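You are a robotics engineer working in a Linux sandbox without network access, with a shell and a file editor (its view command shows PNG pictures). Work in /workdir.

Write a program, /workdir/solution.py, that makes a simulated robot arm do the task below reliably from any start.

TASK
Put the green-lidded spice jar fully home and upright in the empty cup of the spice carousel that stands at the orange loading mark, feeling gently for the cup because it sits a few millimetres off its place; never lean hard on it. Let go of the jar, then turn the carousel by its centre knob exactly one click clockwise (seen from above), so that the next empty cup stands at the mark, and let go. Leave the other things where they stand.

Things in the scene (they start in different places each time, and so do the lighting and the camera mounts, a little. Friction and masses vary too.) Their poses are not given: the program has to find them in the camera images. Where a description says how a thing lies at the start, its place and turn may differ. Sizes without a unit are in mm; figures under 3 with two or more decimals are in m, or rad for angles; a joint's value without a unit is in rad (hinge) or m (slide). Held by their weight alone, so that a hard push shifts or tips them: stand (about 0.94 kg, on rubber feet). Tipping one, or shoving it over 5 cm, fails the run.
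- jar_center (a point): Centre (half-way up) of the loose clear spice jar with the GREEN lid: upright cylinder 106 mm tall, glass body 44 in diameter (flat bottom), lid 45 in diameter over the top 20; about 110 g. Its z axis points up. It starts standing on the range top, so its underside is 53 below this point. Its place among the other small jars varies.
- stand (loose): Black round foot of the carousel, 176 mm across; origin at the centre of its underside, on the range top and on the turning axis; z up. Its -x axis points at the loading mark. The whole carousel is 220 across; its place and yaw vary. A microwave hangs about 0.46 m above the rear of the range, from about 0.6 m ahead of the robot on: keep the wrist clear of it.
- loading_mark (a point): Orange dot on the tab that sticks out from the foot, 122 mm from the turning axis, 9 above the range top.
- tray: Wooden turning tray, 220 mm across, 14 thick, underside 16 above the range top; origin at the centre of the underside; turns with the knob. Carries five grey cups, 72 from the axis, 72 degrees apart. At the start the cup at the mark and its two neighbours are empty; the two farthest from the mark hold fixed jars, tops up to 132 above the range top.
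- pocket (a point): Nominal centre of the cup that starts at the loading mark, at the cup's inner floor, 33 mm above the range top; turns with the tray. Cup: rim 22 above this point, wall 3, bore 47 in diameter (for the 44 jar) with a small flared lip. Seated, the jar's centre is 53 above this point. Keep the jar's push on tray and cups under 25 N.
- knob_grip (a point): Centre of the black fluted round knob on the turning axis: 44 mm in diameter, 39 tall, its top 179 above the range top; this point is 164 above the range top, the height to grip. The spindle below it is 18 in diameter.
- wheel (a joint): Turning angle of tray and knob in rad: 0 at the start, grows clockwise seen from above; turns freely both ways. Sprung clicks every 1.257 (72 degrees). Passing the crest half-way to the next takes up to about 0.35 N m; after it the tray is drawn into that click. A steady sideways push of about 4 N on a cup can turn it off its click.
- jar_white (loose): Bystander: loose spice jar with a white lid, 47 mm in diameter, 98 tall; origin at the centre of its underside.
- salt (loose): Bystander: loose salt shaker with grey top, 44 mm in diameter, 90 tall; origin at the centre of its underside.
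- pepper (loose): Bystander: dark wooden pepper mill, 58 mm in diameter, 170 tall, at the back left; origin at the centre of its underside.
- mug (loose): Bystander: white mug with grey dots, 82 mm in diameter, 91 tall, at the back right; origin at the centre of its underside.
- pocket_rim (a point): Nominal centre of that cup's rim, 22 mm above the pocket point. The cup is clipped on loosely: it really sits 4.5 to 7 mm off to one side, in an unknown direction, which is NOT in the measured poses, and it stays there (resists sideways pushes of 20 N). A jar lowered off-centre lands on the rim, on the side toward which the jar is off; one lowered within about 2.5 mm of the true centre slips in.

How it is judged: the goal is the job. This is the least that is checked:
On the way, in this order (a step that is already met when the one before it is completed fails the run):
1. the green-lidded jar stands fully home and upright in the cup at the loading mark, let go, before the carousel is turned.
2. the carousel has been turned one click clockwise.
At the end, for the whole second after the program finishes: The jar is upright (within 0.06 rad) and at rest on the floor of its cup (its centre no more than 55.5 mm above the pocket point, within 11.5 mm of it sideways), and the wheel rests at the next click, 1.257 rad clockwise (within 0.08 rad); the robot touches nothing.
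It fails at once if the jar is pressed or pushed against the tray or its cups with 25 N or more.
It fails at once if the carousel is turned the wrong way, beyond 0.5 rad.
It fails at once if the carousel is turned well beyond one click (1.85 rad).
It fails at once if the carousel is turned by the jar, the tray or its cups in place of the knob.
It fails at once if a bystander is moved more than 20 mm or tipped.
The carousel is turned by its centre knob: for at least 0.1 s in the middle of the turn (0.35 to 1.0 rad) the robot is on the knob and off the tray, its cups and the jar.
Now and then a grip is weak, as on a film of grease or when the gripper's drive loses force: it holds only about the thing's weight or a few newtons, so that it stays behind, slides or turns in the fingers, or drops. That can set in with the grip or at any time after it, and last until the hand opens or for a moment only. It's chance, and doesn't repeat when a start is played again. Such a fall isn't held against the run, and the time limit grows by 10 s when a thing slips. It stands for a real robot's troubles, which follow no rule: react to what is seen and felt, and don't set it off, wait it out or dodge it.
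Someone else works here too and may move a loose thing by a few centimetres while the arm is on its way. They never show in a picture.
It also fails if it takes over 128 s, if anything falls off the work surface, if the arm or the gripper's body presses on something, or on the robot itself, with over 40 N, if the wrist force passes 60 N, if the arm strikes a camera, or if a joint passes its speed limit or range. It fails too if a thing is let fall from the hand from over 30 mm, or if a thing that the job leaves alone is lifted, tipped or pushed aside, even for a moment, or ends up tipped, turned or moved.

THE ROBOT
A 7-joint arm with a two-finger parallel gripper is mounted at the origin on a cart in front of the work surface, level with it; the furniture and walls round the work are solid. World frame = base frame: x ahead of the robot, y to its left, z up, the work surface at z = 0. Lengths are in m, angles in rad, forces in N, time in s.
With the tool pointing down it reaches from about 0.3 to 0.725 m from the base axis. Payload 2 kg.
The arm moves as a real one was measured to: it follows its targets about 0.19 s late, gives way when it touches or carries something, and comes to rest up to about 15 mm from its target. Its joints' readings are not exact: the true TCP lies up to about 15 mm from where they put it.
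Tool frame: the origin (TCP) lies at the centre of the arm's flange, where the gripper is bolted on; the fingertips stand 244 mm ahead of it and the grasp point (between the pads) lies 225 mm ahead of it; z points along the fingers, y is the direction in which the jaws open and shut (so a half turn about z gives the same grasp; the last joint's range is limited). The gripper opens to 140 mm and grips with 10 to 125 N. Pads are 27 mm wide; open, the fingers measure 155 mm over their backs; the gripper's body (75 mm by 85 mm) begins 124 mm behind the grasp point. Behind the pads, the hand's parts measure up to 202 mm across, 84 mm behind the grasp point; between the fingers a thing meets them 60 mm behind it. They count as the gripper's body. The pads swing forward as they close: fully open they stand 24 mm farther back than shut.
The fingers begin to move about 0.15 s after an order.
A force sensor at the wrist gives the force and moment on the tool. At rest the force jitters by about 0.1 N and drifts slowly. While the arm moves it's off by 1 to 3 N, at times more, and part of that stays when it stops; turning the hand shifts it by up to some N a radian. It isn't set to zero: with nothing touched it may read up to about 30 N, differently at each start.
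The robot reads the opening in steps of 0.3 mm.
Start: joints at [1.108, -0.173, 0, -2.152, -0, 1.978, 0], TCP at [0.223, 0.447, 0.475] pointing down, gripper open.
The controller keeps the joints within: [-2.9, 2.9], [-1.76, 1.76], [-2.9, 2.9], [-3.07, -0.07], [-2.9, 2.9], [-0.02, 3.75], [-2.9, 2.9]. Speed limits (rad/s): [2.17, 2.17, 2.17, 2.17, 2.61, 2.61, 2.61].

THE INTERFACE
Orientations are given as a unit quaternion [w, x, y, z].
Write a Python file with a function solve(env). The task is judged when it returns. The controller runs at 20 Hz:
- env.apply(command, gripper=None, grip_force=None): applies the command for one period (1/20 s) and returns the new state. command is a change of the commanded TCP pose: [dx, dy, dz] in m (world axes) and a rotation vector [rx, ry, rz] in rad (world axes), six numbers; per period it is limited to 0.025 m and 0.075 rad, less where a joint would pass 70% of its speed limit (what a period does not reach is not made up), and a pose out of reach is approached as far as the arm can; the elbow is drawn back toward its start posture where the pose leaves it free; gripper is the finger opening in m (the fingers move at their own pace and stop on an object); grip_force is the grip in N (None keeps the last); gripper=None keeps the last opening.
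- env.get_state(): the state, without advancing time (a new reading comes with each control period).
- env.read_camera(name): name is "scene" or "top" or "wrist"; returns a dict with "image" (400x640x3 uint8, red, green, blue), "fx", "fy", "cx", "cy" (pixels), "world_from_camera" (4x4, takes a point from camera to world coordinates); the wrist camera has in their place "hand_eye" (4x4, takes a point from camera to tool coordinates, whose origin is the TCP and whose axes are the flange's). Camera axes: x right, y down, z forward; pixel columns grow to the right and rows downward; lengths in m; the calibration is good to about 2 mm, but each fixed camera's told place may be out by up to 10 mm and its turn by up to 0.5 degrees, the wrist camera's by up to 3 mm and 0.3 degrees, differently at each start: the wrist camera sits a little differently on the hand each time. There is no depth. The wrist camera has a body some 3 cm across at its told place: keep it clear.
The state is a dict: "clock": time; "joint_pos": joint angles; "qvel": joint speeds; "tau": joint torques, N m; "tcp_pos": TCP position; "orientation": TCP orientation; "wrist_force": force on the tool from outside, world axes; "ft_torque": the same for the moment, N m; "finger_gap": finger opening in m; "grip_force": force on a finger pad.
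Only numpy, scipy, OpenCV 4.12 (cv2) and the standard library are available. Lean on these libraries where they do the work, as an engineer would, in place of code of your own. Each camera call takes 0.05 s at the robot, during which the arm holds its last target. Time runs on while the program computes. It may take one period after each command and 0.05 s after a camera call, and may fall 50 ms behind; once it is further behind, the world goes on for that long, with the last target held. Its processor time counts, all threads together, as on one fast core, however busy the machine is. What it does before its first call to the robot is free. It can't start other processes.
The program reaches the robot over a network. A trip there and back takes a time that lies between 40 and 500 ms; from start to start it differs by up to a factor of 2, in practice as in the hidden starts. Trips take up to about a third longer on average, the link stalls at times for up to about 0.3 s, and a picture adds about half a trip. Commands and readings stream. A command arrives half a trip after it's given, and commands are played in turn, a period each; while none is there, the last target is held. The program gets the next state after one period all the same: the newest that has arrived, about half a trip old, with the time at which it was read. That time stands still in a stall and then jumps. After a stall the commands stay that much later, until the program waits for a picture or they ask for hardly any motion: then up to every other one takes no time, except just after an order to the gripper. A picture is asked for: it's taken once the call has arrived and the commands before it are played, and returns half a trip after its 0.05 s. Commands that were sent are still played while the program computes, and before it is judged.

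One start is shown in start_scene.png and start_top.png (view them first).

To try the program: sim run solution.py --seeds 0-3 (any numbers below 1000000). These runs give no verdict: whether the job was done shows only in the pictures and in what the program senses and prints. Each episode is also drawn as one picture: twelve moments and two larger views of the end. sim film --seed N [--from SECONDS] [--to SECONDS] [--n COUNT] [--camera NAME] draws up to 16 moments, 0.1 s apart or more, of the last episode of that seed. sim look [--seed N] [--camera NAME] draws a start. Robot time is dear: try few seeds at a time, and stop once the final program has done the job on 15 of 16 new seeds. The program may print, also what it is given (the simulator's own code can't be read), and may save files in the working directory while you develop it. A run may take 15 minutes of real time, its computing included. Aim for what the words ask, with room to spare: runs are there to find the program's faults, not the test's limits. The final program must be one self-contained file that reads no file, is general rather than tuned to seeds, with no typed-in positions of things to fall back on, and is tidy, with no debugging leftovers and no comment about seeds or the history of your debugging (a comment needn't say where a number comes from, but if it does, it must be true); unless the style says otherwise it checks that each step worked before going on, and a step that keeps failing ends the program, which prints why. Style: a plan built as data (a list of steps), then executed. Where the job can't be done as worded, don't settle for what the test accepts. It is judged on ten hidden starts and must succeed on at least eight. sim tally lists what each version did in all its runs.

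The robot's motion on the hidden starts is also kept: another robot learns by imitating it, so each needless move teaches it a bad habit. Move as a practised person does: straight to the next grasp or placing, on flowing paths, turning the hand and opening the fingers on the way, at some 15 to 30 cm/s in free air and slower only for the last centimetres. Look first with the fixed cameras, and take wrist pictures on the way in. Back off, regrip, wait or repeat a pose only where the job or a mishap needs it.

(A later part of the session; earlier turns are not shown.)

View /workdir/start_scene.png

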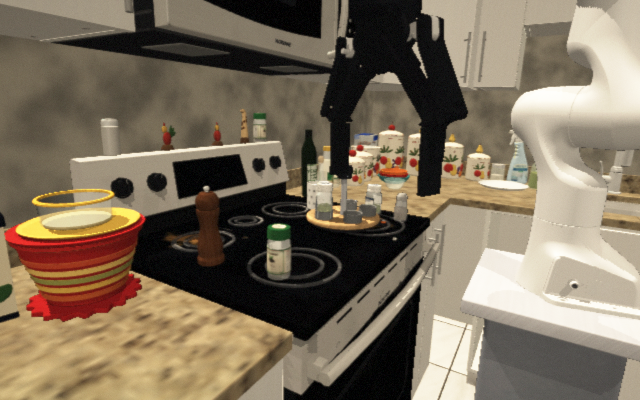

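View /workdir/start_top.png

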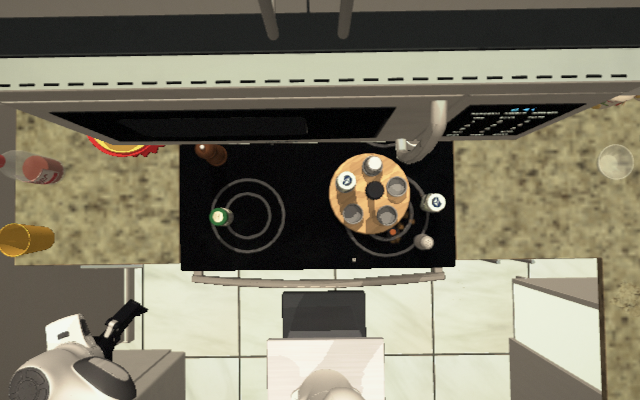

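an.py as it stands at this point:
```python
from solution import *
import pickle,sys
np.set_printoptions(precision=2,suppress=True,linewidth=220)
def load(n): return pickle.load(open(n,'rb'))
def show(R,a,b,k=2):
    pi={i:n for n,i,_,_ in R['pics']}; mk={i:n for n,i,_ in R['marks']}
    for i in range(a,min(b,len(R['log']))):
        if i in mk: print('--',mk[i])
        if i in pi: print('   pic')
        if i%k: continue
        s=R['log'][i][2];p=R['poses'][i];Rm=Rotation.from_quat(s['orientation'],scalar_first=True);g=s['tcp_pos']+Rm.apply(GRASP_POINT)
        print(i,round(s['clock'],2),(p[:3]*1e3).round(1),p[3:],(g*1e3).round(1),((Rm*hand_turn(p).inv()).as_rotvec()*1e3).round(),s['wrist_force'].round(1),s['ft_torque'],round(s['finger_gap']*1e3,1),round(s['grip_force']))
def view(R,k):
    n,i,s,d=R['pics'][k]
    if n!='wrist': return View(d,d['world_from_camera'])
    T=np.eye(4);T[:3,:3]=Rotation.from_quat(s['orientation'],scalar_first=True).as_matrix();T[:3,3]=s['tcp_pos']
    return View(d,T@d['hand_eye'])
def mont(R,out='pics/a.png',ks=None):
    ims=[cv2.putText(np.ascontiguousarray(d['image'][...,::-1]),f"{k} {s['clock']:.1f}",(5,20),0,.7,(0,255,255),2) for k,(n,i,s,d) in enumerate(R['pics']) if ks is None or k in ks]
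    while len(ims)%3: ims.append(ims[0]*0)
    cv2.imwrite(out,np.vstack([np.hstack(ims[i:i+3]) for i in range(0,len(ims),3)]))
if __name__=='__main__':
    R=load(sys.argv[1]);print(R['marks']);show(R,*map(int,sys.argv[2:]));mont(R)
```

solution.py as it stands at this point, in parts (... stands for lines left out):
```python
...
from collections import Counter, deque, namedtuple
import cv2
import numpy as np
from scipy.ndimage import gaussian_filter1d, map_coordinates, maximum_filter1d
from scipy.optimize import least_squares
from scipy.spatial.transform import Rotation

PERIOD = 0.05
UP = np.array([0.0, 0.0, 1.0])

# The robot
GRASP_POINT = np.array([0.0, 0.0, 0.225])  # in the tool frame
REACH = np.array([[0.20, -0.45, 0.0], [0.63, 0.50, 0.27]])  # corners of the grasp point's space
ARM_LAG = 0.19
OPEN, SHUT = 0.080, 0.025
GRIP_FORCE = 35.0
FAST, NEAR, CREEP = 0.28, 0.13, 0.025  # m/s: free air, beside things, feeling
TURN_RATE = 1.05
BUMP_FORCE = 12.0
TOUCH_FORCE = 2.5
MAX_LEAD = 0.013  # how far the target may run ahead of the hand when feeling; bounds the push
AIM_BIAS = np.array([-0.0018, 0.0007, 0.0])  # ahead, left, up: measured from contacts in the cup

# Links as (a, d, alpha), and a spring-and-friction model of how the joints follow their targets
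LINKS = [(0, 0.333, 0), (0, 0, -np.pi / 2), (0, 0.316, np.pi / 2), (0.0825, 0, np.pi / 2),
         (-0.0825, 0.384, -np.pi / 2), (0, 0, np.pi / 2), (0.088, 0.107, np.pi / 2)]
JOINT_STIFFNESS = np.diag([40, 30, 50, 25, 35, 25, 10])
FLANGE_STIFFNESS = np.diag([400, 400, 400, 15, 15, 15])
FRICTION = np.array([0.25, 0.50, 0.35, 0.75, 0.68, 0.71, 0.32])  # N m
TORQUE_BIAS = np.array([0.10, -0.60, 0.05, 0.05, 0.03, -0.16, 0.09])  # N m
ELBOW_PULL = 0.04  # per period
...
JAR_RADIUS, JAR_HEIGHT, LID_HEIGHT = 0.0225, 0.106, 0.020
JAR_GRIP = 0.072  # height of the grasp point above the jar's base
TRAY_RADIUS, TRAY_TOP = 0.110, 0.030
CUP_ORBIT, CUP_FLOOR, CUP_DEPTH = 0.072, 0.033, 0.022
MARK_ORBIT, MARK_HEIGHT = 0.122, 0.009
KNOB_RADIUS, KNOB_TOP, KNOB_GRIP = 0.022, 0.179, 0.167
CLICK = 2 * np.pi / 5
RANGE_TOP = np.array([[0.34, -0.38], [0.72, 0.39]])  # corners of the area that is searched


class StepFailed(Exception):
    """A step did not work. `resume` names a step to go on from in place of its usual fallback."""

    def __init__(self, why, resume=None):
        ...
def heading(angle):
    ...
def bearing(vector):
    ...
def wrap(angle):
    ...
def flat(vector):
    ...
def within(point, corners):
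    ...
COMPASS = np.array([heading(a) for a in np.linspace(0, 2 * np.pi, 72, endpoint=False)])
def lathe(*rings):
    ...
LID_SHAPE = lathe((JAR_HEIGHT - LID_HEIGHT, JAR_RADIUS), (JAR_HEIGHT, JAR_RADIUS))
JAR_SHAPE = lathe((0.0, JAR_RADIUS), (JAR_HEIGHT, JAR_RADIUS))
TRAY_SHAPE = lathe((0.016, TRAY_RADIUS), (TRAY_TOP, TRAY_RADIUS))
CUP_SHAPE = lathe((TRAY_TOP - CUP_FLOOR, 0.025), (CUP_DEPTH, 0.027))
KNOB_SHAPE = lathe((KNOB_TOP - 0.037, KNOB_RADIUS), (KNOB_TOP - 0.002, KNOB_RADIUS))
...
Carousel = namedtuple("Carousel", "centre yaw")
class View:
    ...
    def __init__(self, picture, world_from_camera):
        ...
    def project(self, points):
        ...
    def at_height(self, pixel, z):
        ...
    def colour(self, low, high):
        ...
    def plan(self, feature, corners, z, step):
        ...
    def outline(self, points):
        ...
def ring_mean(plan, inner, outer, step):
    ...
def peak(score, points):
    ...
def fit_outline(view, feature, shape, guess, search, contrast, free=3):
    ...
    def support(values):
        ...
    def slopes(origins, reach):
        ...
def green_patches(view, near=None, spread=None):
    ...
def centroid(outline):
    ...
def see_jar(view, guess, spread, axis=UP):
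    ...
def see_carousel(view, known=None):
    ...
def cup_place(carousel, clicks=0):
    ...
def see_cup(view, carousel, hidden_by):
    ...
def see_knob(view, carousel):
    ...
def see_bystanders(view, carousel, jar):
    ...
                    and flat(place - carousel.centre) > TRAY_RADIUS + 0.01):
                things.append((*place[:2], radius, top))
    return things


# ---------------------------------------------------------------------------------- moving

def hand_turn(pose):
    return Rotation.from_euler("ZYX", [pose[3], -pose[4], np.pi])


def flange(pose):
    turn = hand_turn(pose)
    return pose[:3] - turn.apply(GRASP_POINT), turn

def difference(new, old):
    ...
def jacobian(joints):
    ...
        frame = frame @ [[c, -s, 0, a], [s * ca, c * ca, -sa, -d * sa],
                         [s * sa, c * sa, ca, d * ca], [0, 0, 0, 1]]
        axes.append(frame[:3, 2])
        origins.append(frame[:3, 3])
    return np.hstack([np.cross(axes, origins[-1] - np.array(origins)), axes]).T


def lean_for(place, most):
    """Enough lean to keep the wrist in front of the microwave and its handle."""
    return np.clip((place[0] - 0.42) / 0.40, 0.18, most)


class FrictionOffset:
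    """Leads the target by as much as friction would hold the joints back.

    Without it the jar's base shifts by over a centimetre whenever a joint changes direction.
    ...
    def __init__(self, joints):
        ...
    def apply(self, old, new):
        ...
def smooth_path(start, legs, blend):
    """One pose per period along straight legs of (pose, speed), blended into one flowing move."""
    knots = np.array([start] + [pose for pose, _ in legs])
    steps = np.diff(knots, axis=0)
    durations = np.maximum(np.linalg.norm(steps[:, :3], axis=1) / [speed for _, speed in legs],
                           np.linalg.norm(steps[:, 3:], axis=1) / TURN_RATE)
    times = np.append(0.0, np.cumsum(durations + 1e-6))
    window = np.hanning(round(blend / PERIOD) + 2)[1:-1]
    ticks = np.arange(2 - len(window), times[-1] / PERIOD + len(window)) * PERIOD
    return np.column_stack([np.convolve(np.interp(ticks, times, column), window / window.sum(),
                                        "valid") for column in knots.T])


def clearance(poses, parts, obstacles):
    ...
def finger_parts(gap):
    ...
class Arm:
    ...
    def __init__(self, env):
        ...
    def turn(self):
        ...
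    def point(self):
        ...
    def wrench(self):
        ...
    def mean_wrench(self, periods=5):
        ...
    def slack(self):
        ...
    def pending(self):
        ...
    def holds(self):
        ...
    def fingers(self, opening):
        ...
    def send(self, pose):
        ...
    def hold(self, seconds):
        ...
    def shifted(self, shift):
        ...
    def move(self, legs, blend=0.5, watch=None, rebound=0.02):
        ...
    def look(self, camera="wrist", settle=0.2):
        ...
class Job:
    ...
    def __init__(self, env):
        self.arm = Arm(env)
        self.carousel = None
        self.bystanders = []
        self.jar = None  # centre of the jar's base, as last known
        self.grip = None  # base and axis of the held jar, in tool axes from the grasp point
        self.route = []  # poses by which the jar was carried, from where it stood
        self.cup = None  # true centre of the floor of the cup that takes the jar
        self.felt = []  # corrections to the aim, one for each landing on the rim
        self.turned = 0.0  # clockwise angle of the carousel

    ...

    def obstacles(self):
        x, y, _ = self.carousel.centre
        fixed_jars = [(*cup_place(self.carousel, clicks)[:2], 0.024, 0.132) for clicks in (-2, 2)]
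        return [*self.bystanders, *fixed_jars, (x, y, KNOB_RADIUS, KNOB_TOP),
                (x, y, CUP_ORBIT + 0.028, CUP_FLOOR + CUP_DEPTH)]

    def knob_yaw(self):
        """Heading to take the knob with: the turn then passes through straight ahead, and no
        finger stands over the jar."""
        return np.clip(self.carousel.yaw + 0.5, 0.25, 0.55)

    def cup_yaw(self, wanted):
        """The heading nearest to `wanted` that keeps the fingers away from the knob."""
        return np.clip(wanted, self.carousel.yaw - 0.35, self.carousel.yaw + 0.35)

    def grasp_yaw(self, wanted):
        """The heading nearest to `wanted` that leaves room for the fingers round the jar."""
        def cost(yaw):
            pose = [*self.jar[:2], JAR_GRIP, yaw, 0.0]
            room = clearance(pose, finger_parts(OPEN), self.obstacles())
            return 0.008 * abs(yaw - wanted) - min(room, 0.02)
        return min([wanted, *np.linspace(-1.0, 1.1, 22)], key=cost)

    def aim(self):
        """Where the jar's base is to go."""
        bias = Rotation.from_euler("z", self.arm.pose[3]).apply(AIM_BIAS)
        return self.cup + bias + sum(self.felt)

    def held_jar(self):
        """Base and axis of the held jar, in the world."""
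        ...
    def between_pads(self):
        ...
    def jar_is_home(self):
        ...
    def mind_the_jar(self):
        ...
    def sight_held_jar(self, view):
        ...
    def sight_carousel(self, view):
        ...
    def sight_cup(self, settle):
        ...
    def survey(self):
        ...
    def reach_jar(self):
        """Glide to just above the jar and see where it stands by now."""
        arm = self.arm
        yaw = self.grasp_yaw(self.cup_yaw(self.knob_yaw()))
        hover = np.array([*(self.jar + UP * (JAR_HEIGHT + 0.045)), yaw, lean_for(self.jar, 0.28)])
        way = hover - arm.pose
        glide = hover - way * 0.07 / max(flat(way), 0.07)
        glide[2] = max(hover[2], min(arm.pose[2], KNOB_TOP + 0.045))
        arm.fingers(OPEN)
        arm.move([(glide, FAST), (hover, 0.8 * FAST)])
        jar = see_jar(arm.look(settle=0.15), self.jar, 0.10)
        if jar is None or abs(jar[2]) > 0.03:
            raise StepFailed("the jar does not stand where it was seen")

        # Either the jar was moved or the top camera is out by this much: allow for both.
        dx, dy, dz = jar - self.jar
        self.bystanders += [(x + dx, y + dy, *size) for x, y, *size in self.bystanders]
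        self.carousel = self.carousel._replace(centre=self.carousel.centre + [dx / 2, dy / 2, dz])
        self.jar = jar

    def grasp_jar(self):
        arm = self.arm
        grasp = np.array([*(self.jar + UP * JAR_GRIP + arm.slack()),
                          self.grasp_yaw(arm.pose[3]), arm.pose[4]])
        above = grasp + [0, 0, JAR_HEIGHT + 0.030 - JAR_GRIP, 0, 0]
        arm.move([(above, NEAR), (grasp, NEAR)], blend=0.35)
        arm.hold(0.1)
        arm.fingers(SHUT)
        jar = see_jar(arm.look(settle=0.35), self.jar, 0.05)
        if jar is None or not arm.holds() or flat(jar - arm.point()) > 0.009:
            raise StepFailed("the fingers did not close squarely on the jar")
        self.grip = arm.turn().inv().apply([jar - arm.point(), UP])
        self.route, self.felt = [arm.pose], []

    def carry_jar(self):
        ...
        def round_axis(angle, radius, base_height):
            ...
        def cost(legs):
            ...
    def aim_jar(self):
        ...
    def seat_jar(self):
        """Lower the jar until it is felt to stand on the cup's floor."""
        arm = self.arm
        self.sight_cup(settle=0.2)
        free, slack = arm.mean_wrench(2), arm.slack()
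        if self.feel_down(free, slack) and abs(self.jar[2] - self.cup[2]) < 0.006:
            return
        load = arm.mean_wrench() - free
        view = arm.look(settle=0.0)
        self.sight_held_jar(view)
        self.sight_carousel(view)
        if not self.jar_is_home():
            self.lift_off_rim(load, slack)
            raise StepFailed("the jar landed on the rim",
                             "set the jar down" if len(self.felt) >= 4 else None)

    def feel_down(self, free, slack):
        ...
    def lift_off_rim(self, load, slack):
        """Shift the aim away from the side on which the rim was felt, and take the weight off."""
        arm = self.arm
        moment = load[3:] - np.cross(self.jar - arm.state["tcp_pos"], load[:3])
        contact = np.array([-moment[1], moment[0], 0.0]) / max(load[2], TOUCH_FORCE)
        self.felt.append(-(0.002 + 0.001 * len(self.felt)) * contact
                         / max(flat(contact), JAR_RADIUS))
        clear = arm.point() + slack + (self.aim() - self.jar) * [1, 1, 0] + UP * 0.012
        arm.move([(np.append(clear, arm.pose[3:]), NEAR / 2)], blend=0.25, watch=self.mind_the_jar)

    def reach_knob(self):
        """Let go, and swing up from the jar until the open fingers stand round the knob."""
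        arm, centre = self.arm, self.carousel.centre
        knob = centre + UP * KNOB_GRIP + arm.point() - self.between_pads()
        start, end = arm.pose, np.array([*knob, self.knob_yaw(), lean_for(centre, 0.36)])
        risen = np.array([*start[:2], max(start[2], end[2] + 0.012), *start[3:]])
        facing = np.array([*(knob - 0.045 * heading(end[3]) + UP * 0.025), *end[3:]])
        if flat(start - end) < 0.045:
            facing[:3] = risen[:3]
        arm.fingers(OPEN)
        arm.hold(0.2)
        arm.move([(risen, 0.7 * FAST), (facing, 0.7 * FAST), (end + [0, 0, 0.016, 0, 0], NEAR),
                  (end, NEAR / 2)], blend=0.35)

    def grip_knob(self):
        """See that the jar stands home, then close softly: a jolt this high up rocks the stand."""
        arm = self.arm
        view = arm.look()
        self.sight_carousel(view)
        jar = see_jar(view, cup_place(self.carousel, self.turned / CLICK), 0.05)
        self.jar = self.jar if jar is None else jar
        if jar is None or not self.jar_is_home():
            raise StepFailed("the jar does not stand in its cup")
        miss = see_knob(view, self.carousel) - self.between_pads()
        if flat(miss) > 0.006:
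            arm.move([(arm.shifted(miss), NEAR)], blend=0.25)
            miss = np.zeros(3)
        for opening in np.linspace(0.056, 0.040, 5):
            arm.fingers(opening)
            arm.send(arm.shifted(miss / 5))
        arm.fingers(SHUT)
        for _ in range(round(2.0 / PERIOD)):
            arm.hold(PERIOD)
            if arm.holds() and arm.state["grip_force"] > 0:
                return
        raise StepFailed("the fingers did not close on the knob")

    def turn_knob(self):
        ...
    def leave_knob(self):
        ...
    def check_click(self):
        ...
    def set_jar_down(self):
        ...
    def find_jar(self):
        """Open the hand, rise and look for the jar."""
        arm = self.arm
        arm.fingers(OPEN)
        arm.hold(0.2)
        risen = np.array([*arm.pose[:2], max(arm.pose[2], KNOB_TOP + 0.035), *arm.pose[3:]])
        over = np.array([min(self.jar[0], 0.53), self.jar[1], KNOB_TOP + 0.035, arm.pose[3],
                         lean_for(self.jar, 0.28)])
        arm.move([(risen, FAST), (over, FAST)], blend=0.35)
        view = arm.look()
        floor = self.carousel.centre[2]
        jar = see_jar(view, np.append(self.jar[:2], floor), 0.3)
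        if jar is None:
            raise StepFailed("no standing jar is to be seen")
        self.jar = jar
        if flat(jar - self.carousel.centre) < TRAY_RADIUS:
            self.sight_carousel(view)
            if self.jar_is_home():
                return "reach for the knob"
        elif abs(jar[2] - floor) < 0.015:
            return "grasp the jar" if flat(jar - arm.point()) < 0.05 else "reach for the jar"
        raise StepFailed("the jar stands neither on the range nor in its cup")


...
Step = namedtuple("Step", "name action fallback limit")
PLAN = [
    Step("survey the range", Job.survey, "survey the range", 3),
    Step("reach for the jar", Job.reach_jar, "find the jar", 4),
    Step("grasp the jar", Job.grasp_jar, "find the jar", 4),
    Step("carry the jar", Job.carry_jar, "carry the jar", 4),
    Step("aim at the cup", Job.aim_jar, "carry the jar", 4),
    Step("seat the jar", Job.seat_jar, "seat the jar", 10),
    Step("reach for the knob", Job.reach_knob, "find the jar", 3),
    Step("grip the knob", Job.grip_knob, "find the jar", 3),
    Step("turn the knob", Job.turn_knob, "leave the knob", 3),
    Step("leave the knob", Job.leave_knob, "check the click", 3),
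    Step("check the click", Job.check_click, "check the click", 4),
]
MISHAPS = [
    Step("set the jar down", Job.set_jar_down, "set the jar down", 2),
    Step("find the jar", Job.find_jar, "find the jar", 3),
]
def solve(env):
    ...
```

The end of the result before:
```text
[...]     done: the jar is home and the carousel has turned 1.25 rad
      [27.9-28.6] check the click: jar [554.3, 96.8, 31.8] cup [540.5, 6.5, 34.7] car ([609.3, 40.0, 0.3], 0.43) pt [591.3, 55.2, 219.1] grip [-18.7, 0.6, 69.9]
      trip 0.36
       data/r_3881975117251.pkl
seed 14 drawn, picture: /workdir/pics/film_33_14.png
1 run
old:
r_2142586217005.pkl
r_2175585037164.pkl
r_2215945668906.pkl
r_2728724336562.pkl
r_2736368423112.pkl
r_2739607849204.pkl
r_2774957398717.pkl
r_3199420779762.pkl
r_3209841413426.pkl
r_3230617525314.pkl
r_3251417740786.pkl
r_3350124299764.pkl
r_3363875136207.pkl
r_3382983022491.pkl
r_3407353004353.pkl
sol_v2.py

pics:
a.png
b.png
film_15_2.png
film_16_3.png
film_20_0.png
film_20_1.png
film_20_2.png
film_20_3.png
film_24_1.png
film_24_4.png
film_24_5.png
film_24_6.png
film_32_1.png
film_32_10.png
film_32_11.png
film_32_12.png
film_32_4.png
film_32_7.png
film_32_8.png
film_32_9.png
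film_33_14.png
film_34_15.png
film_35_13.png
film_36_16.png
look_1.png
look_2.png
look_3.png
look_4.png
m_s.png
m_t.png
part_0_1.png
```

```bash
cd /workdir && time sim look --seed 20 --camera top; python -c "
import cv2,glob
for f in sorted(glob.glob('pics/look_*')): print(f,cv2.imread(f).shape)"; cat t13.py | head -40
```

```text
picture: /workdir/pics/look_5.png
pics/look_1.png (400, 640, 3)
pics/look_2.png (400, 640, 3)
pics/look_3.png (400, 640, 3)
pics/look_4.png (400, 640, 3)
pics/look_5.png (400, 640, 3)
from an import *
import glob,sys
np.set_printoptions(precision=1,suppress=True,linewidth=220)
def RT(s): return Rotation.from_quat(s['orientation'],scalar_first=True)
def G(s): return s['tcp_pos']+RT(s).apply(GRASP_POINT)
W=lambda L: np.mean([np.r_[t['wrist_force'],t['ft_torque']] for t in L],0)
for f in sorted(glob.glob('old/r_*')+glob.glob('data/r_*')):
    R=load(f);ms=R['marks']
    for (m,a,_),(m2,b,_) in zip(ms,ms[1:]):
        if m!='seat the jar' or m2 not in('seat the jar','set the jar down'): continue
        car=see_carousel(view(R,0));ax=RT(R['pics'][2][2]).inv().apply(UP)
        ks=[k for k,p in enumerate(R['pics']) if a<p[1]<=b];k=ks[-1];v=view(R,k);s=R['pics'][k][2];i=R['pics'][k][1]
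        c=see_carousel(v,car);j=see_jar(v,G(s)-UP*.072,.05,RT(s).apply(ax));cup=see_cup(v,c,JAR_SHAPE+j)
        L=[l[2] for l in R['log']];f0=R['pics'][ks[0]][2]
        on=next(n for n in range(i-40,i) if W(L[n:n+3])[2]-W([f0])[2]>2.5)
        def r(d):
            mo=d[3:]-np.cross(j-s['tcp_pos'],d[:3]);return np.array([-mo[1],mo[0]])/d[2]*1e3
        loaded=W(L[i:i+6]);nx=[p for p in R['pics'] if p[1]>b][0][1]
        print(f[-9:-4],'seen',(j-cup)*1e3,'Fz',round((loaded-W([f0]))[2],1),'felt: rest base',r(loaded-W([f0]+L[R['pics'][ks[0]][1]:R['pics'][ks[0]][1]+4])),'precontact',r(loaded-W(L[on-10:on-2])),'after',r(loaded-W(L[nx:nx+5])),'early',r(W(L[on:on+4])-W(L[on-10:on-2])))
R=load('data/r_3881975117251.pkl');i=[i for m,i,_ in R['marks'] if m=='turn the knob'][1];show(R,i-12,i+50,2)

real	0m10.345s
user	0m0.103s
sys	0m0.027s
```

```bash
cd /workdir && for s in $(seq 21 44); do sim look --seed $s --camera top; done | tail -1; cat > t14.py <<'E'
from an import *
import glob
d=load('data/start_0.pkl');d=d['top'] if isinstance(d,dict) and 'top' in d else d
print(type(d),d.keys())
out=[]
for n in range(5,30):
    im=cv2.imread(f'pics/look_{n}.png')[...,::-1].copy()
    v=View({**d,'image':im},np.array(d['world_from_camera']))
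    c=see_carousel(v);p=next(green_patches(v),None)
    j=v.at_height(centroid(p),.1)
    print(n+15,c and (c.centre*1e3).round(),c and round(c.yaw,2),(j*1e3).round(),len(see_bystanders(v,c,j)))
for n in range(12):
    d=load(f'data/start_{n}.pkl')['top'];v=View(d,np.array(d['world_from_camera']))
    c=see_carousel(v);p=next(green_patches(v),None)
    j=v.at_height(centroid(p),.1)
    print(n,c and (c.centre*1e3).round(),c and round(c.yaw,2),(j*1e3).round(),len(see_bystanders(v,c,j)))
E
python t14.py; python t13.py 2>&1 | head -60
```

```text
picture: /workdir/pics/look_29.png
<class 'dict'> dict_keys(['image', 'fx', 'fy', 'cx', 'cy', 'world_from_camera'])
20 [522.  33.   0.] 0.03 [ 559. -209.  100.] 4
21 [568. -48.   0.] -0.5 [484. 280. 100.] 5
22 [499. -86.   0.] 0.16 [493. 278. 100.] 5
23 [524. 182.   0.] -0.49 [ 509. -228.  100.] 3
24 [533.  -0.   0.] 0.01 [584. 233. 100.] 5
25 [533.  61.   0.] -0.19 [ 560. -203.  100.] 3
26 [510. -67.   0.] 0.25 [565. 368. 100.] 5
27 [555.  32.   0.] -0.24 [ 554. -257.  100.] 7
28 [531. 204.   0.] -0.54 [ 433. -278.  100.] 6
29 [508.  19.   0.] -0.29 [ 389. -215.  100.] 4
30 [545. -31.   0.] 0.09 [447. 259. 100.] 3
31 [539. -82.   0.] -0.04 [ 457. -225.  100.] 4
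32 [513. 151.   0.] -0.21 [570. 333. 100.] 4
33 [475. 121.   0.] -0.29 [ 506. -230.  100.] 4
34 [540.  22.   0.] 0.21 [426. 267. 100.] 3
35 [504. -41.   0.] 0.53 [ 581. -281.  100.] 3
36 [499.  31.   0.] -0.11 [ 506. -180.  100.] 5
37 [522.  43.   0.] 0.23 [449. 351. 100.] 5
38 [519. -53.   0.] 0.17 [ 488. -312.  100.] 5
39 [541.  33.   0.] -0.21 [509. 221. 100.] 7
40 [485. 141.   0.] -0.56 [ 423. -239.  100.] 4
41 [552.  77.   0.] 0.4 [ 515. -296.  100.] 3
42 [514. -60.   0.] 0.21 [412. 313. 100.] 5
43 [553. -92.   0.] 0.43 [427. 360. 100.] 6
44 [ 507. -111.    0.] 0.58 [543. 317. 100.] 5
0 [519.  72.   0.] -0.58 [522. 280. 100.] 4
1 [496. -19.   0.] 0.53 [ 531. -230.  100.] 4
2 [514.   7.   0.] -0.49 [ 555. -192.  100.] 3
3 [514.  66.   0.] 0.11 [ 441. -221.  100.] 5
4 [484. 128.   0.] -0.52 [ 501. -235.  100.] 4
5 [520.  93.   0.] -0.26 [438. 314. 100.] 5
6 [523.  97.   0.] -0.15 [ 396. -191.  100.] 5
7 [500. 141.   0.] -0.33 [ 488. -234.  100.] 3
8 [507. 133.   0.] 0.35 [ 401. -243.  100.] 6
9 [559.   7.   0.] 0.33 [ 420. -173.  100.] 5
10 [546. -57.   0.] -0.42 [388. 236. 100.] 6
11 [478.  55.   0.] -0.56 [ 402. -186.  100.] 3
21298 seen [ 4.  -8.7 24.5] Fz 6.7 felt: rest base [-14.7  -1.2] precontact [-11.7  -7.1] after [-14.9   2.5] early [ 27.6 -16.6]
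75338 seen [-0.3  5.  21.6] Fz 5.4 felt: rest base [-1.4 34.5] precontact [-6.9 45.1] after [-1.8 33.1] early [-22.5  -1.6]
75338 seen [-4.1  5.3 22.7] Fz 6.9 felt: rest base [-20.5  16.4] precontact [-10.   18.3] after [-4.2 11.3] early [-20.7   2.4]
37164 seen [ 9.   0.4 23.8] Fz 5.5 felt: rest base [-23.4  12.4] precontact [-17.5  -7.3] after [15.1 21.2] early [ 19.1 -35.2]
68906 seen [ 7.6  1.4 23.4] Fz 5.2 felt: rest base [ 18.9 -33.5] precontact [  9.1 -13.5] after [ 38.4 -23.2] early [-4.   1.5]
98717 seen [ 7.9 -0.5 24.6] Fz 6.9 felt: rest base [ -5.7 -10.7] precontact [-2.  -9.8] after [ -1.7 -22.5] early [ 12.8 -13.6]
25314 seen [ 7.2  0.8 23.9] Fz 6.7 felt: rest base [11.2  6.4] precontact [ 7. 28.] after [-2.3 11.9] early [20.5 26.1]
390 24.45 [611.8  41.1 169.2] [0.5 0.4] [609.6  40.1 168.5] [-2.  2.  6.] [ 9.1  7.4 -4.2] [-0.5  0.7 -0.2] 79.9 0
392 24.57 [612.6  41.7 169. ] [0.5 0.4] [609.6  40.1 168.5] [-2.  2.  6.] [ 8.9  7.4 -4.2] [-0.5  0.7 -0.2] 79.9 0
394 24.65 [613.   41.9 168.9] [0.5 0.4] [609.6  40.2 168.5] [-2.  2.  7.] [ 9.2  7.3 -4.2] [-0.5  0.7 -0.2] 79.9 0
396 24.77 [613.   41.9 168.9] [0.5 0.4] [609.6  40.2 168.5] [-2.  2.  7.] [ 9.   7.2 -4.1] [-0.5  0.7 -0.2] 79.9 0
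398 24.88 [613.   41.9 168.9] [0.5 0.4] [609.6  40.5 168.6] [-2.  2.  7.] [ 9.2  7.3 -3.7] [-0.5  0.7 -0.2] 75.8 0
400 24.97 [613.   41.9 168.9] [0.5 0.4] [609.7  41.  168.6] [-2.  1.  7.] [ 9.4  7.2 -3.9] [-0.5  0.7 -0.2] 53.4 0
-- turn the knob
402 25.05 [613.   41.9 168.9] [0.5 0.4] [609.8  41.8 168.8] [-1.  1.  8.] [ 6.2  8.3 -3. ] [-0.2  1.6  0.1] 44.2 1
404 25.13 [613.   41.9 168.9] [0.5 0.4] [609.9  41.9 169.2] [-1.  0. 21.] [ 2.4  8.3 -2.5] [-0.3  2.4  0.3] 42.0 35
406 25.27 [612.9  41.9 168.9] [0.5 0.4] [609.9  42.  169.2] [-1.  0. 64.] [ 2.1  6.6 -1.1] [-1.   2.4  0.2] 42.0 35
408 25.38 [612.6  41.9 168.9] [0.4 0.4] [609.9  42.  169.2] [ -0.   0. 143.] [ 1.8  6.7 -0.9] [-0.9  2.4  0.2] 42.0 35
410 25.47 [612.4  41.8 168.9] [0.3 0.4] [609.9  42.  169.2] [ -0.   0. 244.] [ 1.7  6.5 -1. ] [-0.9  2.4  0.2] 42.0 35
412 25.55 [612.1  41.8 168.9] [0.2 0.4] [609.9  42.  169.2] [ -0.   1. 349.] [ 1.8  6.8 -0.9] [-0.9  2.4  0.2] 42.0 35
414 25.68 [611.8  41.7 168.8] [0.1 0.4] [609.8  42.  169.1] [  1.   2. 449.] [ 2.6  7.  -0.9] [-0.8  1.9  0.2] 42.0 36
416 25.77 [611.5  41.7 168.8] [-0.   0.4] [609.9  42.  169.1] [  1.   6. 528.] [ 3.5  7.9 -1.4] [-0.7  1.7  0.3] 42.0 36
418 25.8 [611.3  41.6 168.8] [-0.1  0.4] [609.9  42.  169.2] [  1.   7. 622.] [ 3.5  7.8 -1. ] [-0.6  1.6  0.3] 42.0 36
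420 25.95 [611.   41.5 168.8] [-0.2  0.4] [610.1  42.5 169.4] [ -2.  10. 619.] [ 5.1  7.4 -1.9] [-0.3  1.5  0.3] 42.0 35
422 26.06 [610.7  41.5 168.8] [-0.3  0.4] [610.2  42.8 169.7] [ -3.   9. 619.] [ 5.5  6.5 -1.9] [0.1 1.3 0.1] 42.0 35
424 26.17 [610.4  41.4 168.8] [-0.4  0.4] [610.4  43.2 169.8] [ -2.   8. 613.] [ 6.8  7.  -3.2] [0.3 1.1 0.1] 42.0 34
426 26.26 [610.1  41.4 168.7] [-0.5  0.4] [610.5  43.4 169.9] [ -1.   6. 618.] [ 7.9  7.1 -2.5] [ 0.5  0.9 -0. ] 42.0 34
428 26.38 [609.9  41.3 168.7] [-0.6  0.4] [610.6  43.6 170.1] [  2.   2. 575.] [ 7.4  5.8 -4.2] [ 0.3  1.3 -0.3] 42.0 34
430 26.43 [609.8  41.3 168.7] [-0.7  0.4] [610.5  43.6 170.1] [  3.  -1. 569.] [ 9.5  6.5 -4.9] [ 0.3  0.6 -0.4] 42.0 34
432 26.57 [609.8  41.3 168.7] [-0.7  0.4] [610.3  43.6 170.1] [  5.  -9. 434.] [11.9  7.  -5.8] [ 0.4 -0.1 -0.4] 42.0 35
434 26.67 [609.8  41.3 168.7] [-0.7  0.4] [610.4  43.4 170. ] [  7.  -8. 327.] [11.5  7.9 -7. ] [ 0.6 -0.  -0.4] 42.0 35
436 26.75 [609.8  41.3 168.7] [-0.7  0.4] [610.4  43.2 170. ] [  9.  -7. 239.] [10.4  6.9 -5.7] [ 0.8 -0.1 -0.3] 42.0 35
438 26.86 [609.8  41.3 168.7] [-0.7  0.4] [610.5  43.  170. ] [ 10.  -8. 138.] [ 9.2  6.3 -5.9] [ 0.8  0.  -0.3] 42.0 35
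-- leave the knob
440 26.9 [609.8  41.3 168.7] [-0.7  0.4] [610.5  42.9 170. ] [ 10.  -8. 106.] [ 9.2  6.1 -4.6] [ 0.8  0.1 -0.3] 42.0 35
442 27.07 [609.8  41.3 168.7] [-0.7  0.4] [610.6  42.7 170. ] [11. -9. 28.] [ 8.2  7.5 -4.9] [ 0.9  0.4 -0.3] 42.0 35
444 27.17 [609.8  41.3 170. ] [-0.7  0.4] [610.6  42.6 170. ] [11. -9. 15.] [ 7.9  7.  -4.8] [ 1.   0.4 -0.2] 42.0 35
446 27.27 [609.8  41.3 176.5] [-0.7  0.4] [610.6  42.6 170. ] [ 12. -10.   9.] [ 8.4  7.3 -4.9] [ 1.   0.4 -0.2] 42.0 35
448 27.35 [609.4  41.6 188. ] [-0.7  0.4] [610.6  42.6 170. ] [ 12. -10.   8.] [ 8.4  7.4 -4.9] [ 1.   0.4 -0.2] 42.0 35
450 27.45 [606.5  43.9 199.2] [-0.7  0.4] [609.7  41.6 169.5] [ 8. -6.  8.] [ 9.7  7.4 -3.8] [ 0.4  0.8 -0.2] 54.0 0
```

```bash
cd /workdir && cp solution.py old/sol_v3.py && python - <<'E'
s=open('solution.py').read()
def rep(a,b):
    global s
    assert s.count(a)==1,(s.count(a),a)
    s=s.replace(a,b)
rep("[0.63, 0.50, 0.27]","[0.67, 0.50, 0.27]")
rep("TURN_RATE = 1.05\n","TURN_RATE = 0.9\nKNOB_YAW = 0.35  # heading to take the knob with: the turn then passes through straight ahead\n")
rep("""
# Links as (a, d, alpha)""","""
# Balls that enclose the wrist, as centre in the tool frame and radius; and the microwave and its
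# handle, with a margin, as (front, underside, middle y, half width)
WRIST = np.array([[0.075, 0.040, -0.022, 0.018], [0.040, 0.075, -0.022, 0.018],
                  [0.0, 0.0, -0.025, 0.05], [0.0, 0.0, -0.085, 0.05], [0.0, 0.0, -0.145, 0.05]])
MICROWAVE = [(0.590, 0.450, 0.0, 0.50), (0.545, 0.490, -0.13, 0.02)]

# Links as (a, d, alpha)""")
rep("[[0.34, -0.38], [0.72, 0.39]]","[[0.32, -0.40], [0.72, 0.41]]")
rep('''def hand_turn(pose):
    return Rotation.from_euler("ZYX", [pose[3], -pose[4], np.pi])
''','''def hand_turn(pose):
    return Rotation.from_euler("ZY", pose[..., 3:] * [1, -1]) * Rotation.from_euler("x", np.pi)
''')
rep('''def lean_for(place, most):
    """Enough lean to keep the wrist in front of the microwave and its handle."""
    return np.clip((place[0] - 0.42) / 0.40, 0.18, most)
''','''def overreach(poses):
    """How far each pose must come back toward the robot for the wrist to clear the microwave."""
    turns, excess = hand_turn(poses), np.zeros(len(poses))
    for *centre, radius in WRIST:
        x, y, z = (poses[:, :3] + turns.apply(centre - GRASP_POINT)).T
        for front, underside, middle, half_width in MICROWAVE:
            aside = np.maximum(underside - z, np.abs(y - middle) - half_width)
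            excess = np.maximum(excess, x + radius - front - 2 * np.maximum(aside - 0.6 * radius, 0))
    return excess


def lean_for(places, most):
    """The least lean at which the wrist clears the microwave at all the places [x, y, z, yaw]."""
    leans = np.arange(0.18, most, 0.02)
    return min(leans, key=lambda lean: overreach(np.insert(places, 4, lean, axis=1)).max())
''')
rep('''    """One pose per period along straight legs of (pose, speed), blended into one flowing move."""
''','''    """One pose per period along straight legs of (pose, speed), bent round the microwave and
    blended into one flowing move."""
''')
rep('''    return np.column_stack([np.convolve(np.interp(ticks, times, column), window / window.sum(),
                                        "valid") for column in knots.T])
''','''    poses = np.column_stack([np.interp(ticks, times, column) for column in knots.T])
    poses[:, 0] -= overreach(poses) * (ticks > 0)
    return np.column_stack([np.convolve(column, window / window.sum(), "valid")
                            for column in poses.T])
''')
open('solution.py','w').write(s)
E
cat > t15.py <<'E'
from an import *
for x in (.48,.52,.55,.57,.59,.61,.63):
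  for y in (-.11,0,.1):
    o=[]
    for y0 in (.2,.35,.55):
        P=[[x,y,z,a] for z in (.167,.183) for a in np.linspace(y0,y0-CLICK,5)]+[[*(np.array([x,y,.217])-.025*heading(y0-CLICK)),y0-CLICK]]
        l=lean_for(P[:10],.6);o.append((round(l,2),round(overreach(np.insert(P[:10],4,l,axis=1)).max()*1e3),round(overreach(np.insert(P[10:],4,l,axis=1)).max()*1e3)))
    print(x,y,np.array(o).tolist())
print()
for x in (.5,.53,.56,.58,.6,.62):
  for y in (-.28,-.18,.25):
    o=[]
    for a in (-.6,-.2,.3,.8):
        P=[[x,y,z,a] for z in (.151,)]
        l=lean_for(P,.35);o.append((round(l,2),round(overreach(np.insert(P,4,l,axis=1)).max()*1e3),round(overreach(np.array([[x,y,.17,a,l]])).max()*1e3)))
    print(x,y,np.array(o).tolist())
import glob
for f in sorted(glob.glob('old/r_*')+glob.glob('data/r_*')):
    R=load(f);S=[l[2] for l in R['log']]
    P=[]
    for s in S:
        r=Rotation.from_quat(s['orientation'],scalar_first=True);e=(r*Rotation.from_euler('x',np.pi)).as_euler('ZYX');P.append([*(s['tcp_pos']+r.apply(GRASP_POINT)),e[0],-e[1]])
    o=overreach(np.array(P));print(f,round(o.max()*1e3),np.array(P)[o.argmax()] if o.max() else '')
E
python t15.py
```

```text
0.48 -0.11 [[0.18, 0.0, 0.0], [0.18, 0.0, 0.0], [0.18, 0.0, 0.0]]
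0.48 0 [[0.18, 0.0, 0.0], [0.18, 0.0, 0.0], [0.18, 0.0, 0.0]]
0.48 0.1 [[0.18, 0.0, 0.0], [0.18, 0.0, 0.0], [0.18, 0.0, 0.0]]
0.52 -0.11 [[0.18, 0.0, 0.0], [0.18, 0.0, 0.0], [0.18, 0.0, 0.0]]
0.52 0 [[0.18, 0.0, 0.0], [0.18, 0.0, 0.0], [0.18, 0.0, 0.0]]
0.52 0.1 [[0.18, 0.0, 0.0], [0.18, 0.0, 0.0], [0.18, 0.0, 0.0]]
0.55 -0.11 [[0.24, 0.0, 0.0], [0.28, 0.0, 0.0], [0.3, 0.0, 0.0]]
0.55 0 [[0.24, 0.0, 0.0], [0.28, 0.0, 0.0], [0.3, 0.0, 0.0]]
0.55 0.1 [[0.24, 0.0, 0.0], [0.28, 0.0, 0.0], [0.3, 0.0, 0.0]]
0.57 -0.11 [[0.32, 0.0, 0.0], [0.36, 0.0, 0.0], [0.4, 0.0, 0.0]]
0.57 0 [[0.32, 0.0, 0.0], [0.36, 0.0, 0.0], [0.4, 0.0, 0.0]]
0.57 0.1 [[0.32, 0.0, 0.0], [0.36, 0.0, 0.0], [0.4, 0.0, 0.0]]
0.59 -0.11 [[0.4, 0.0, 0.0], [0.44, 0.0, 0.0], [0.46, 0.0, 0.0]]
0.59 0 [[0.4, 0.0, 0.0], [0.44, 0.0, 0.0], [0.46, 0.0, 0.0]]
0.59 0.1 [[0.4, 0.0, 0.0], [0.44, 0.0, 0.0], [0.46, 0.0, 0.0]]
0.61 -0.11 [[0.48, 0.0, 1.0], [0.5, 0.0, 0.0], [0.54, 0.0, 0.0]]
0.61 0 [[0.48, 0.0, 1.0], [0.5, 0.0, 0.0], [0.54, 0.0, 0.0]]
0.61 0.1 [[0.48, 0.0, 1.0], [0.5, 0.0, 0.0], [0.54, 0.0, 0.0]]
0.63 -0.11 [[0.58, 6.0, 10.0], [0.56, 0.0, 0.0], [0.58, 0.0, 0.0]]
0.63 0 [[0.58, 6.0, 10.0], [0.56, 0.0, 0.0], [0.58, 0.0, 0.0]]
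0.63 0.1 [[0.58, 6.0, 10.0], [0.56, 0.0, 0.0], [0.58, 0.0, 0.0]]

0.5 -0.28 [[0.18, 0.0, 0.0], [0.18, 0.0, 0.0], [0.18, 0.0, 0.0], [0.18, 0.0, 0.0]]
0.5 -0.18 [[0.18, 0.0, 0.0], [0.18, 0.0, 0.0], [0.18, 0.0, 0.0], [0.18, 0.0, 0.0]]
0.5 0.25 [[0.18, 0.0, 0.0], [0.18, 0.0, 0.0], [0.18, 0.0, 0.0], [0.18, 0.0, 0.0]]
0.53 -0.28 [[0.18, 0.0, 0.0], [0.18, 0.0, 0.0], [0.18, 0.0, 0.0], [0.18, 0.0, 0.0]]
0.53 -0.18 [[0.18, 0.0, 0.0], [0.18, 0.0, 0.0], [0.18, 0.0, 0.0], [0.18, 0.0, 0.0]]
0.53 0.25 [[0.18, 0.0, 0.0], [0.18, 0.0, 0.0], [0.18, 0.0, 0.0], [0.18, 0.0, 0.0]]
0.56 -0.28 [[0.18, 0.0, 0.0], [0.18, 0.0, 0.0], [0.18, 0.0, 3.0], [0.18, 0.0, 12.0]]
0.56 -0.18 [[0.22, 0.0, 9.0], [0.2, 0.0, 5.0], [0.18, 0.0, 3.0], [0.18, 0.0, 12.0]]
0.56 0.25 [[0.18, 0.0, 0.0], [0.18, 0.0, 0.0], [0.18, 0.0, 3.0], [0.18, 0.0, 12.0]]
0.58 -0.28 [[0.18, 0.0, 0.0], [0.18, 0.0, 4.0], [0.18, 0.0, 23.0], [0.2, 0.0, 29.0]]
0.58 -0.18 [[0.3, 0.0, 9.0], [0.24, 0.0, 13.0], [0.18, 0.0, 23.0], [0.2, 0.0, 29.0]]
0.58 0.25 [[0.18, 0.0, 0.0], [0.18, 0.0, 4.0], [0.18, 0.0, 23.0], [0.2, 0.0, 29.0]]
0.6 -0.28 [[0.24, 0.0, 0.0], [0.2, 0.0, 20.0], [0.22, 0.0, 35.0], [0.3, 0.0, 34.0]]
0.6 -0.18 [[0.34, 3.0, 20.0], [0.3, 0.0, 15.0], [0.24, 0.0, 30.0], [0.3, 0.0, 34.0]]
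0.6 0.25 [[0.24, 0.0, 0.0], [0.2, 0.0, 20.0], [0.22, 0.0, 35.0], [0.3, 0.0, 34.0]]
0.62 -0.28 [[0.32, 0.0, 0.0], [0.28, 0.0, 22.0], [0.3, 0.0, 36.0], [0.34, 8.0, 46.0]]
0.62 -0.18 [[0.34, 23.0, 40.0], [0.34, 4.0, 24.0], [0.3, 0.0, 36.0], [0.34, 8.0, 46.0]]
0.62 0.25 [[0.32, 0.0, 0.0], [0.28, 0.0, 22.0], [0.3, 0.0, 36.0], [0.34, 8.0, 46.0]]
data/r_3881975117251.pkl 41 [0.61 0.04 0.18 0.55 0.36]
data/r_3883456242208.pkl 1 [ 0.51 -0.12  0.23  0.25  0.25]
data/r_3920089721298.pkl 0 
data/r_3932657175338.pkl 0 
old/r_2142586217005.pkl 0 
old/r_2175585037164.pkl 0 
old/r_2215945668906.pkl 0 
old/r_2728724336562.pkl 0 
old/r_2736368423112.pkl 0 
old/r_2739607849204.pkl 0 
old/r_2774957398717.pkl 0 
old/r_3199420779762.pkl 0 
old/r_3209841413426.pkl 0 
old/r_3230617525314.pkl 0 
old/r_3251417740786.pkl 0 
old/r_3350124299764.pkl 0 
old/r_3363875136207.pkl 0 
old/r_3382983022491.pkl 0 
old/r_3407353004353.pkl 0
```

```bash
cd /workdir && python - <<'E'
s=open('solution.py').read()
def rep(a,b):
    global s
    assert s.count(a)==1,(s.count(a),a)
    s=s.replace(a,b)
rep('''    def knob_yaw(self):
        """Heading to take the knob with: the turn then passes through straight ahead, and no
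        finger stands over the jar."""
        return np.clip(self.carousel.yaw + 0.5, 0.25, 0.55)

''','')
rep('''        yaw = self.grasp_yaw(self.cup_yaw(self.knob_yaw()))
        hover = np.array([*(self.jar + UP * (JAR_HEIGHT + 0.045)), yaw, lean_for(self.jar, 0.28)])
        way''','''        hover = self.pose_above_jar(JAR_HEIGHT + 0.045, self.grasp_yaw(self.cup_yaw(KNOB_YAW)))
        way''')
rep('''    def aim(self):
''','''    def pose_above_jar(self, height, yaw):
        """A pose over the jar, with a lean that will also serve for carrying it to the cup."""
        beside_cup = self.carousel.centre - 0.06 * heading(0.0)
        lean = lean_for([[*self.jar[:2], 0.165, yaw], [*beside_cup[:2], 0.175, self.cup_yaw(yaw)]],
                        most=0.33)
        return np.array([*(self.jar + UP * height), yaw, lean])

    def aim(self):
''')
rep('''        self.felt = []  # corrections''','''        self.shifts = []  # corrections''')
rep("sum(self.felt)","sum(self.shifts)")
rep("self.route, self.felt =","self.route, self.shifts =")
rep('''        view = arm.look(settle=0.0)
        self.sight_held_jar(view)
        self.sight_carousel(view)
        if not self.jar_is_home():''','''        self.sight_cup(settle=0.0)
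        if not self.jar_is_home():''')
rep("if len(self.felt) >= 4","if len(self.shifts) >= 4")
rep('''        """Shift the aim away from the side on which the rim was felt, and take the weight off."""
''','''        """Shift the aim away from the side on which the jar is felt and seen to stand on the rim,
        and take the weight off."""
''')
rep('''        contact = np.array([-moment[1], moment[0], 0.0]) / max(load[2], TOUCH_FORCE)
        self.felt.append(-(0.002 + 0.001 * len(self.felt)) * contact
                         / max(flat(contact), JAR_RADIUS))
''','''        felt = np.array([-moment[1], moment[0], 0.0]) / max(load[2], TOUCH_FORCE)
        side = felt / max(flat(felt), JAR_RADIUS) + (self.jar - self.cup) / 0.005
        self.shifts.append(-0.003 * heading(bearing(side)))
''')
rep('''        arm, centre = self.arm, self.carousel.centre
        knob = centre + UP * KNOB_GRIP + arm.point() - self.between_pads()
        start, end = arm.pose, np.array([*knob, self.knob_yaw(), lean_for(centre, 0.36)])
''','''        arm = self.arm
        knob = self.carousel.centre + UP * KNOB_GRIP + arm.point() - self.between_pads()
        lean = lean_for([[*knob + UP * 0.008, yaw] for yaw in KNOB_YAW - np.linspace(0, CLICK, 5)],
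                        most=0.6)
        start, end = arm.pose, np.array([*knob, KNOB_YAW, lean])
''')
rep('''            miss = np.zeros(3)
        for opening in np.linspace(0.056, 0.040, 5):
            arm.fingers(opening)
            arm.send(arm.shifted(miss / 5))
''','''            miss = np.zeros(3)
        sideways = heading(arm.pose[3] + np.pi / 2)
        for opening in np.linspace(0.056, 0.040, 5):
            arm.fingers(opening)
            arm.send(arm.shifted(sideways * (miss @ sideways) / 5))
''')
rep('''        arm = self.arm
        turned = np.array([*arm.point(), arm.pose[3] - (CLICK - self.turned), arm.pose[4]])
        arm.move([(turned, NEAR)], rebound=0.0)
''','''        """Turn about the place where the hand has come to rest, so as not to drag the stand."""
        arm = self.arm
        resting = np.append(arm.point(), arm.pose[3:])
        turned = resting - [0, 0, 0, CLICK - self.turned, 0]
        arm.move([(resting, NEAR), (turned, NEAR)], rebound=0.0)
''')
rep('''        over = np.array([min(self.jar[0], 0.53), self.jar[1], KNOB_TOP + 0.035, arm.pose[3],
                         lean_for(self.jar, 0.28)])
        arm.move([(risen, FAST), (over, FAST)], blend=0.35)
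''','''        over = self.pose_above_jar(KNOB_TOP + 0.035 - self.jar[2], arm.pose[3])
        arm.move([(risen, FAST), (over, FAST)], blend=0.35)
''')
open('solution.py','w').write(s)
E
sed -i 's/s.felt/s.shifts/' injC.txt injD.txt; cat injA.txt injB.txt injD.txt; grep -n "felt" solution.py
cat > t16.py <<'E'
from an import *
import glob
for f in sorted(glob.glob('old/r_3*')+glob.glob('data/r_*')):
    R=load(f);L=[l[2] for l in R['log']]
    for m,i,_ in R['marks']:
        if m!='turn the knob': continue
        p=R['poses'][i];Rz=Rotation.from_euler('z',-p[3]);f0=np.mean([l['wrist_force'] for l in L[i-12:i-7]],0)
        s=L[i];g=s['tcp_pos']+Rotation.from_quat(s['orientation'],scalar_first=True).apply(GRASP_POINT)
        print(f[-9:-4],'lead',Rz.apply(p[:3]-g)*1e3,round(p[4],2),*[Rz.apply(np.mean([l['wrist_force'] for l in L[i+a:i+a+4]],0)-f0).round(1) for a in (3,10,18,26,34)])
E
python t16.py
```

```text
_n={'c':0}
_mv=Arm.move
def _mv2(s,legs,blend=0.5,watch=None,rebound=0.02):
    if _R['marks'][-1][0]=='carry the jar' and not _n['c']:
        _n['c']=1;s.fingers(0.048);t=[0]
        def w():
            t[0]+=1
            if t[0]==11: s.fingers(SHUT)
            watch()
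        return _mv(s,legs,blend,w,rebound)
    return _mv(s,legs,blend,watch,rebound)
Arm.move=_mv2
_n={'c':0}
_mv=Arm.move
def _mv2(s,legs,blend=0.5,watch=None,rebound=0.02):
    if _R['marks'][-1][0]=='turn the knob' and not _n['c']:
        _n['c']=1;t=[0]
        def w():
            t[0]+=1
            if t[0]==9: s.fingers(0.052)
        return _mv(s,legs,blend,w,rebound)
    return _mv(s,legs,blend,watch,rebound)
Arm.move=_mv2
_B=AIM_BIAS.copy();AIM_BIAS=AIM_BIAS+[0.0,-0.009,0]
_lo=Job.lift_off_rim
def _lo2(s,l,k):
    global AIM_BIAS
    _lo(s,l,k);print('    felt',np.round(s.shifts[-1]*1e3,1),np.round(l,2));s.felt+=[np.zeros(3)]*3;AIM_BIAS=_B
Job.lift_off_rim=_lo2
688:        """Lower the jar until it is felt to stand on the cup's floor."""
704:        Returns whether the jar went in freely and was then felt to stop.
731:        """Shift the aim away from the side on which the jar is felt and seen to stand on the rim,
735:        felt = np.array([-moment[1], moment[0], 0.0]) / max(load[2], TOUCH_FORCE)
736:        side = felt / max(flat(felt), JAR_RADIUS) + (self.jar - self.cup) / 0.005
17251 lead [ 0.08 -0.79 -1.16] 0.36 [-3.6  1.7  3.1] [-2.4  1.8  2.8] [-0.1  0.4  0.2] [ 0.3 -0.1 -0.9] [-0.6  0.1 -0.3]
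17251 lead [ 2.78 -1.57  0.07] 0.36 [-6.3  3.3  3.2] [-5.7  3.2  3.2] [-3.5  1.   2.3] [-0.5 -1.  -0.9] [ 0.1 -0.9 -1.4]
42208 lead [-1.5   1.46 -0.58] 0.26 [ 0.1 -0.7  0.4] [ 0.2 -1.1  0.4] [ 2.4 -2.2 -0.7] [ 3.  -1.6 -2.4] [ 2.5 -0.7 -2. ]
21298 lead [-0.17  1.75  1.05] 0.29 [ 0.9 -1.  -1.7] [ 0.6 -1.4 -1.7] [-0.  -2.1 -1.5] [ 1.9 -1.9 -3. ] [-0.8  0.2 -2.3]
75338 lead [-0.96  0.23 -1.61] 0.34 [ 0.3 -0.2 -0.1] [-0.5 -0.5  0.4] [ 1.4 -2.6 -1.2] [ 2.5 -3.8 -2.9] [-0.5 -2.7 -1.9]
79762 lead [ 0.44 -0.01  0.38] 0.21 [-2.7 -0.5  1. ] [-1.8 -0.6 -0.3] [ 0.1 -1.7 -1.1] [ 0.5 -1.7 -2.2] [ 1.2 -1.  -1.8]
13426 lead [ 0.6  -2.66  0.11] 0.23 [-1.4  2.3  2.3] [-1.   2.5  1.9] [-2.3  1.   1.9] [-2.5  0.6  1.3] [-1.5 -0.1 -1.9]
25314 lead [0.59 0.09 0.4 ] 0.22 [-1.8  0.2 -0.4] [-1.1 -0.2 -0.9] [ 0.6 -1.3 -2.1] [ 0.9 -1.6 -2.4] [-1.4 -1.9 -2.6]
40786 lead [ 0.26 -0.69  0.13] 0.24 [-3.6  2.2  1.8] [ 1.9  0.2 -7.6] [  6.2  -1.1 -14.6] [-0.4  0.5 -0. ] [1.4 0.3 0.7]
40786 lead [ 1.28 -0.22 -1.26] 0.24 [-4.1  1.5  2.6] [-2.9  1.1  2.8] [-1.1  0.2  1.3] [ 2.6 -0.3 -1. ] [ 2.2  1.7 -1.8]
99764 lead [-0.93 -1.8  -1.15] 0.34 [-3.8  1.8  0.5] [-2.6  1.2  1.4] [-1.1 -2.2  1.1] [ 2.3 -4.1 -1.9] [ 0.4 -3.  -1.5]
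36207 lead [-0.39 -2.44 -0.67] 0.34 [-3.5  2.7  0.6] [-3.8  2.8  2.6] [-3.2  0.1  1.4] [-2.4 -0.9  0. ] [-1.7 -1.4 -1.4]
22491 lead [-0.49 -1.73 -0.77] 0.21 [ 0.1  0.6 -0.4] [ 0.5  0.1 -0.8] [-0.1 -1.   0.4] [ 0.2 -1.3 -2.2] [-1.  -0.9 -1. ]
04353 lead [ 0.43 -1.45  0.1 ] 0.26 [-2.8  0.6  0.2] [-0.8  0.5 -1.5] [ 0.8 -1.2 -1. ] [ 2.1 -0.8 -2.6] [-0.4 -0.4 -1.5]
```

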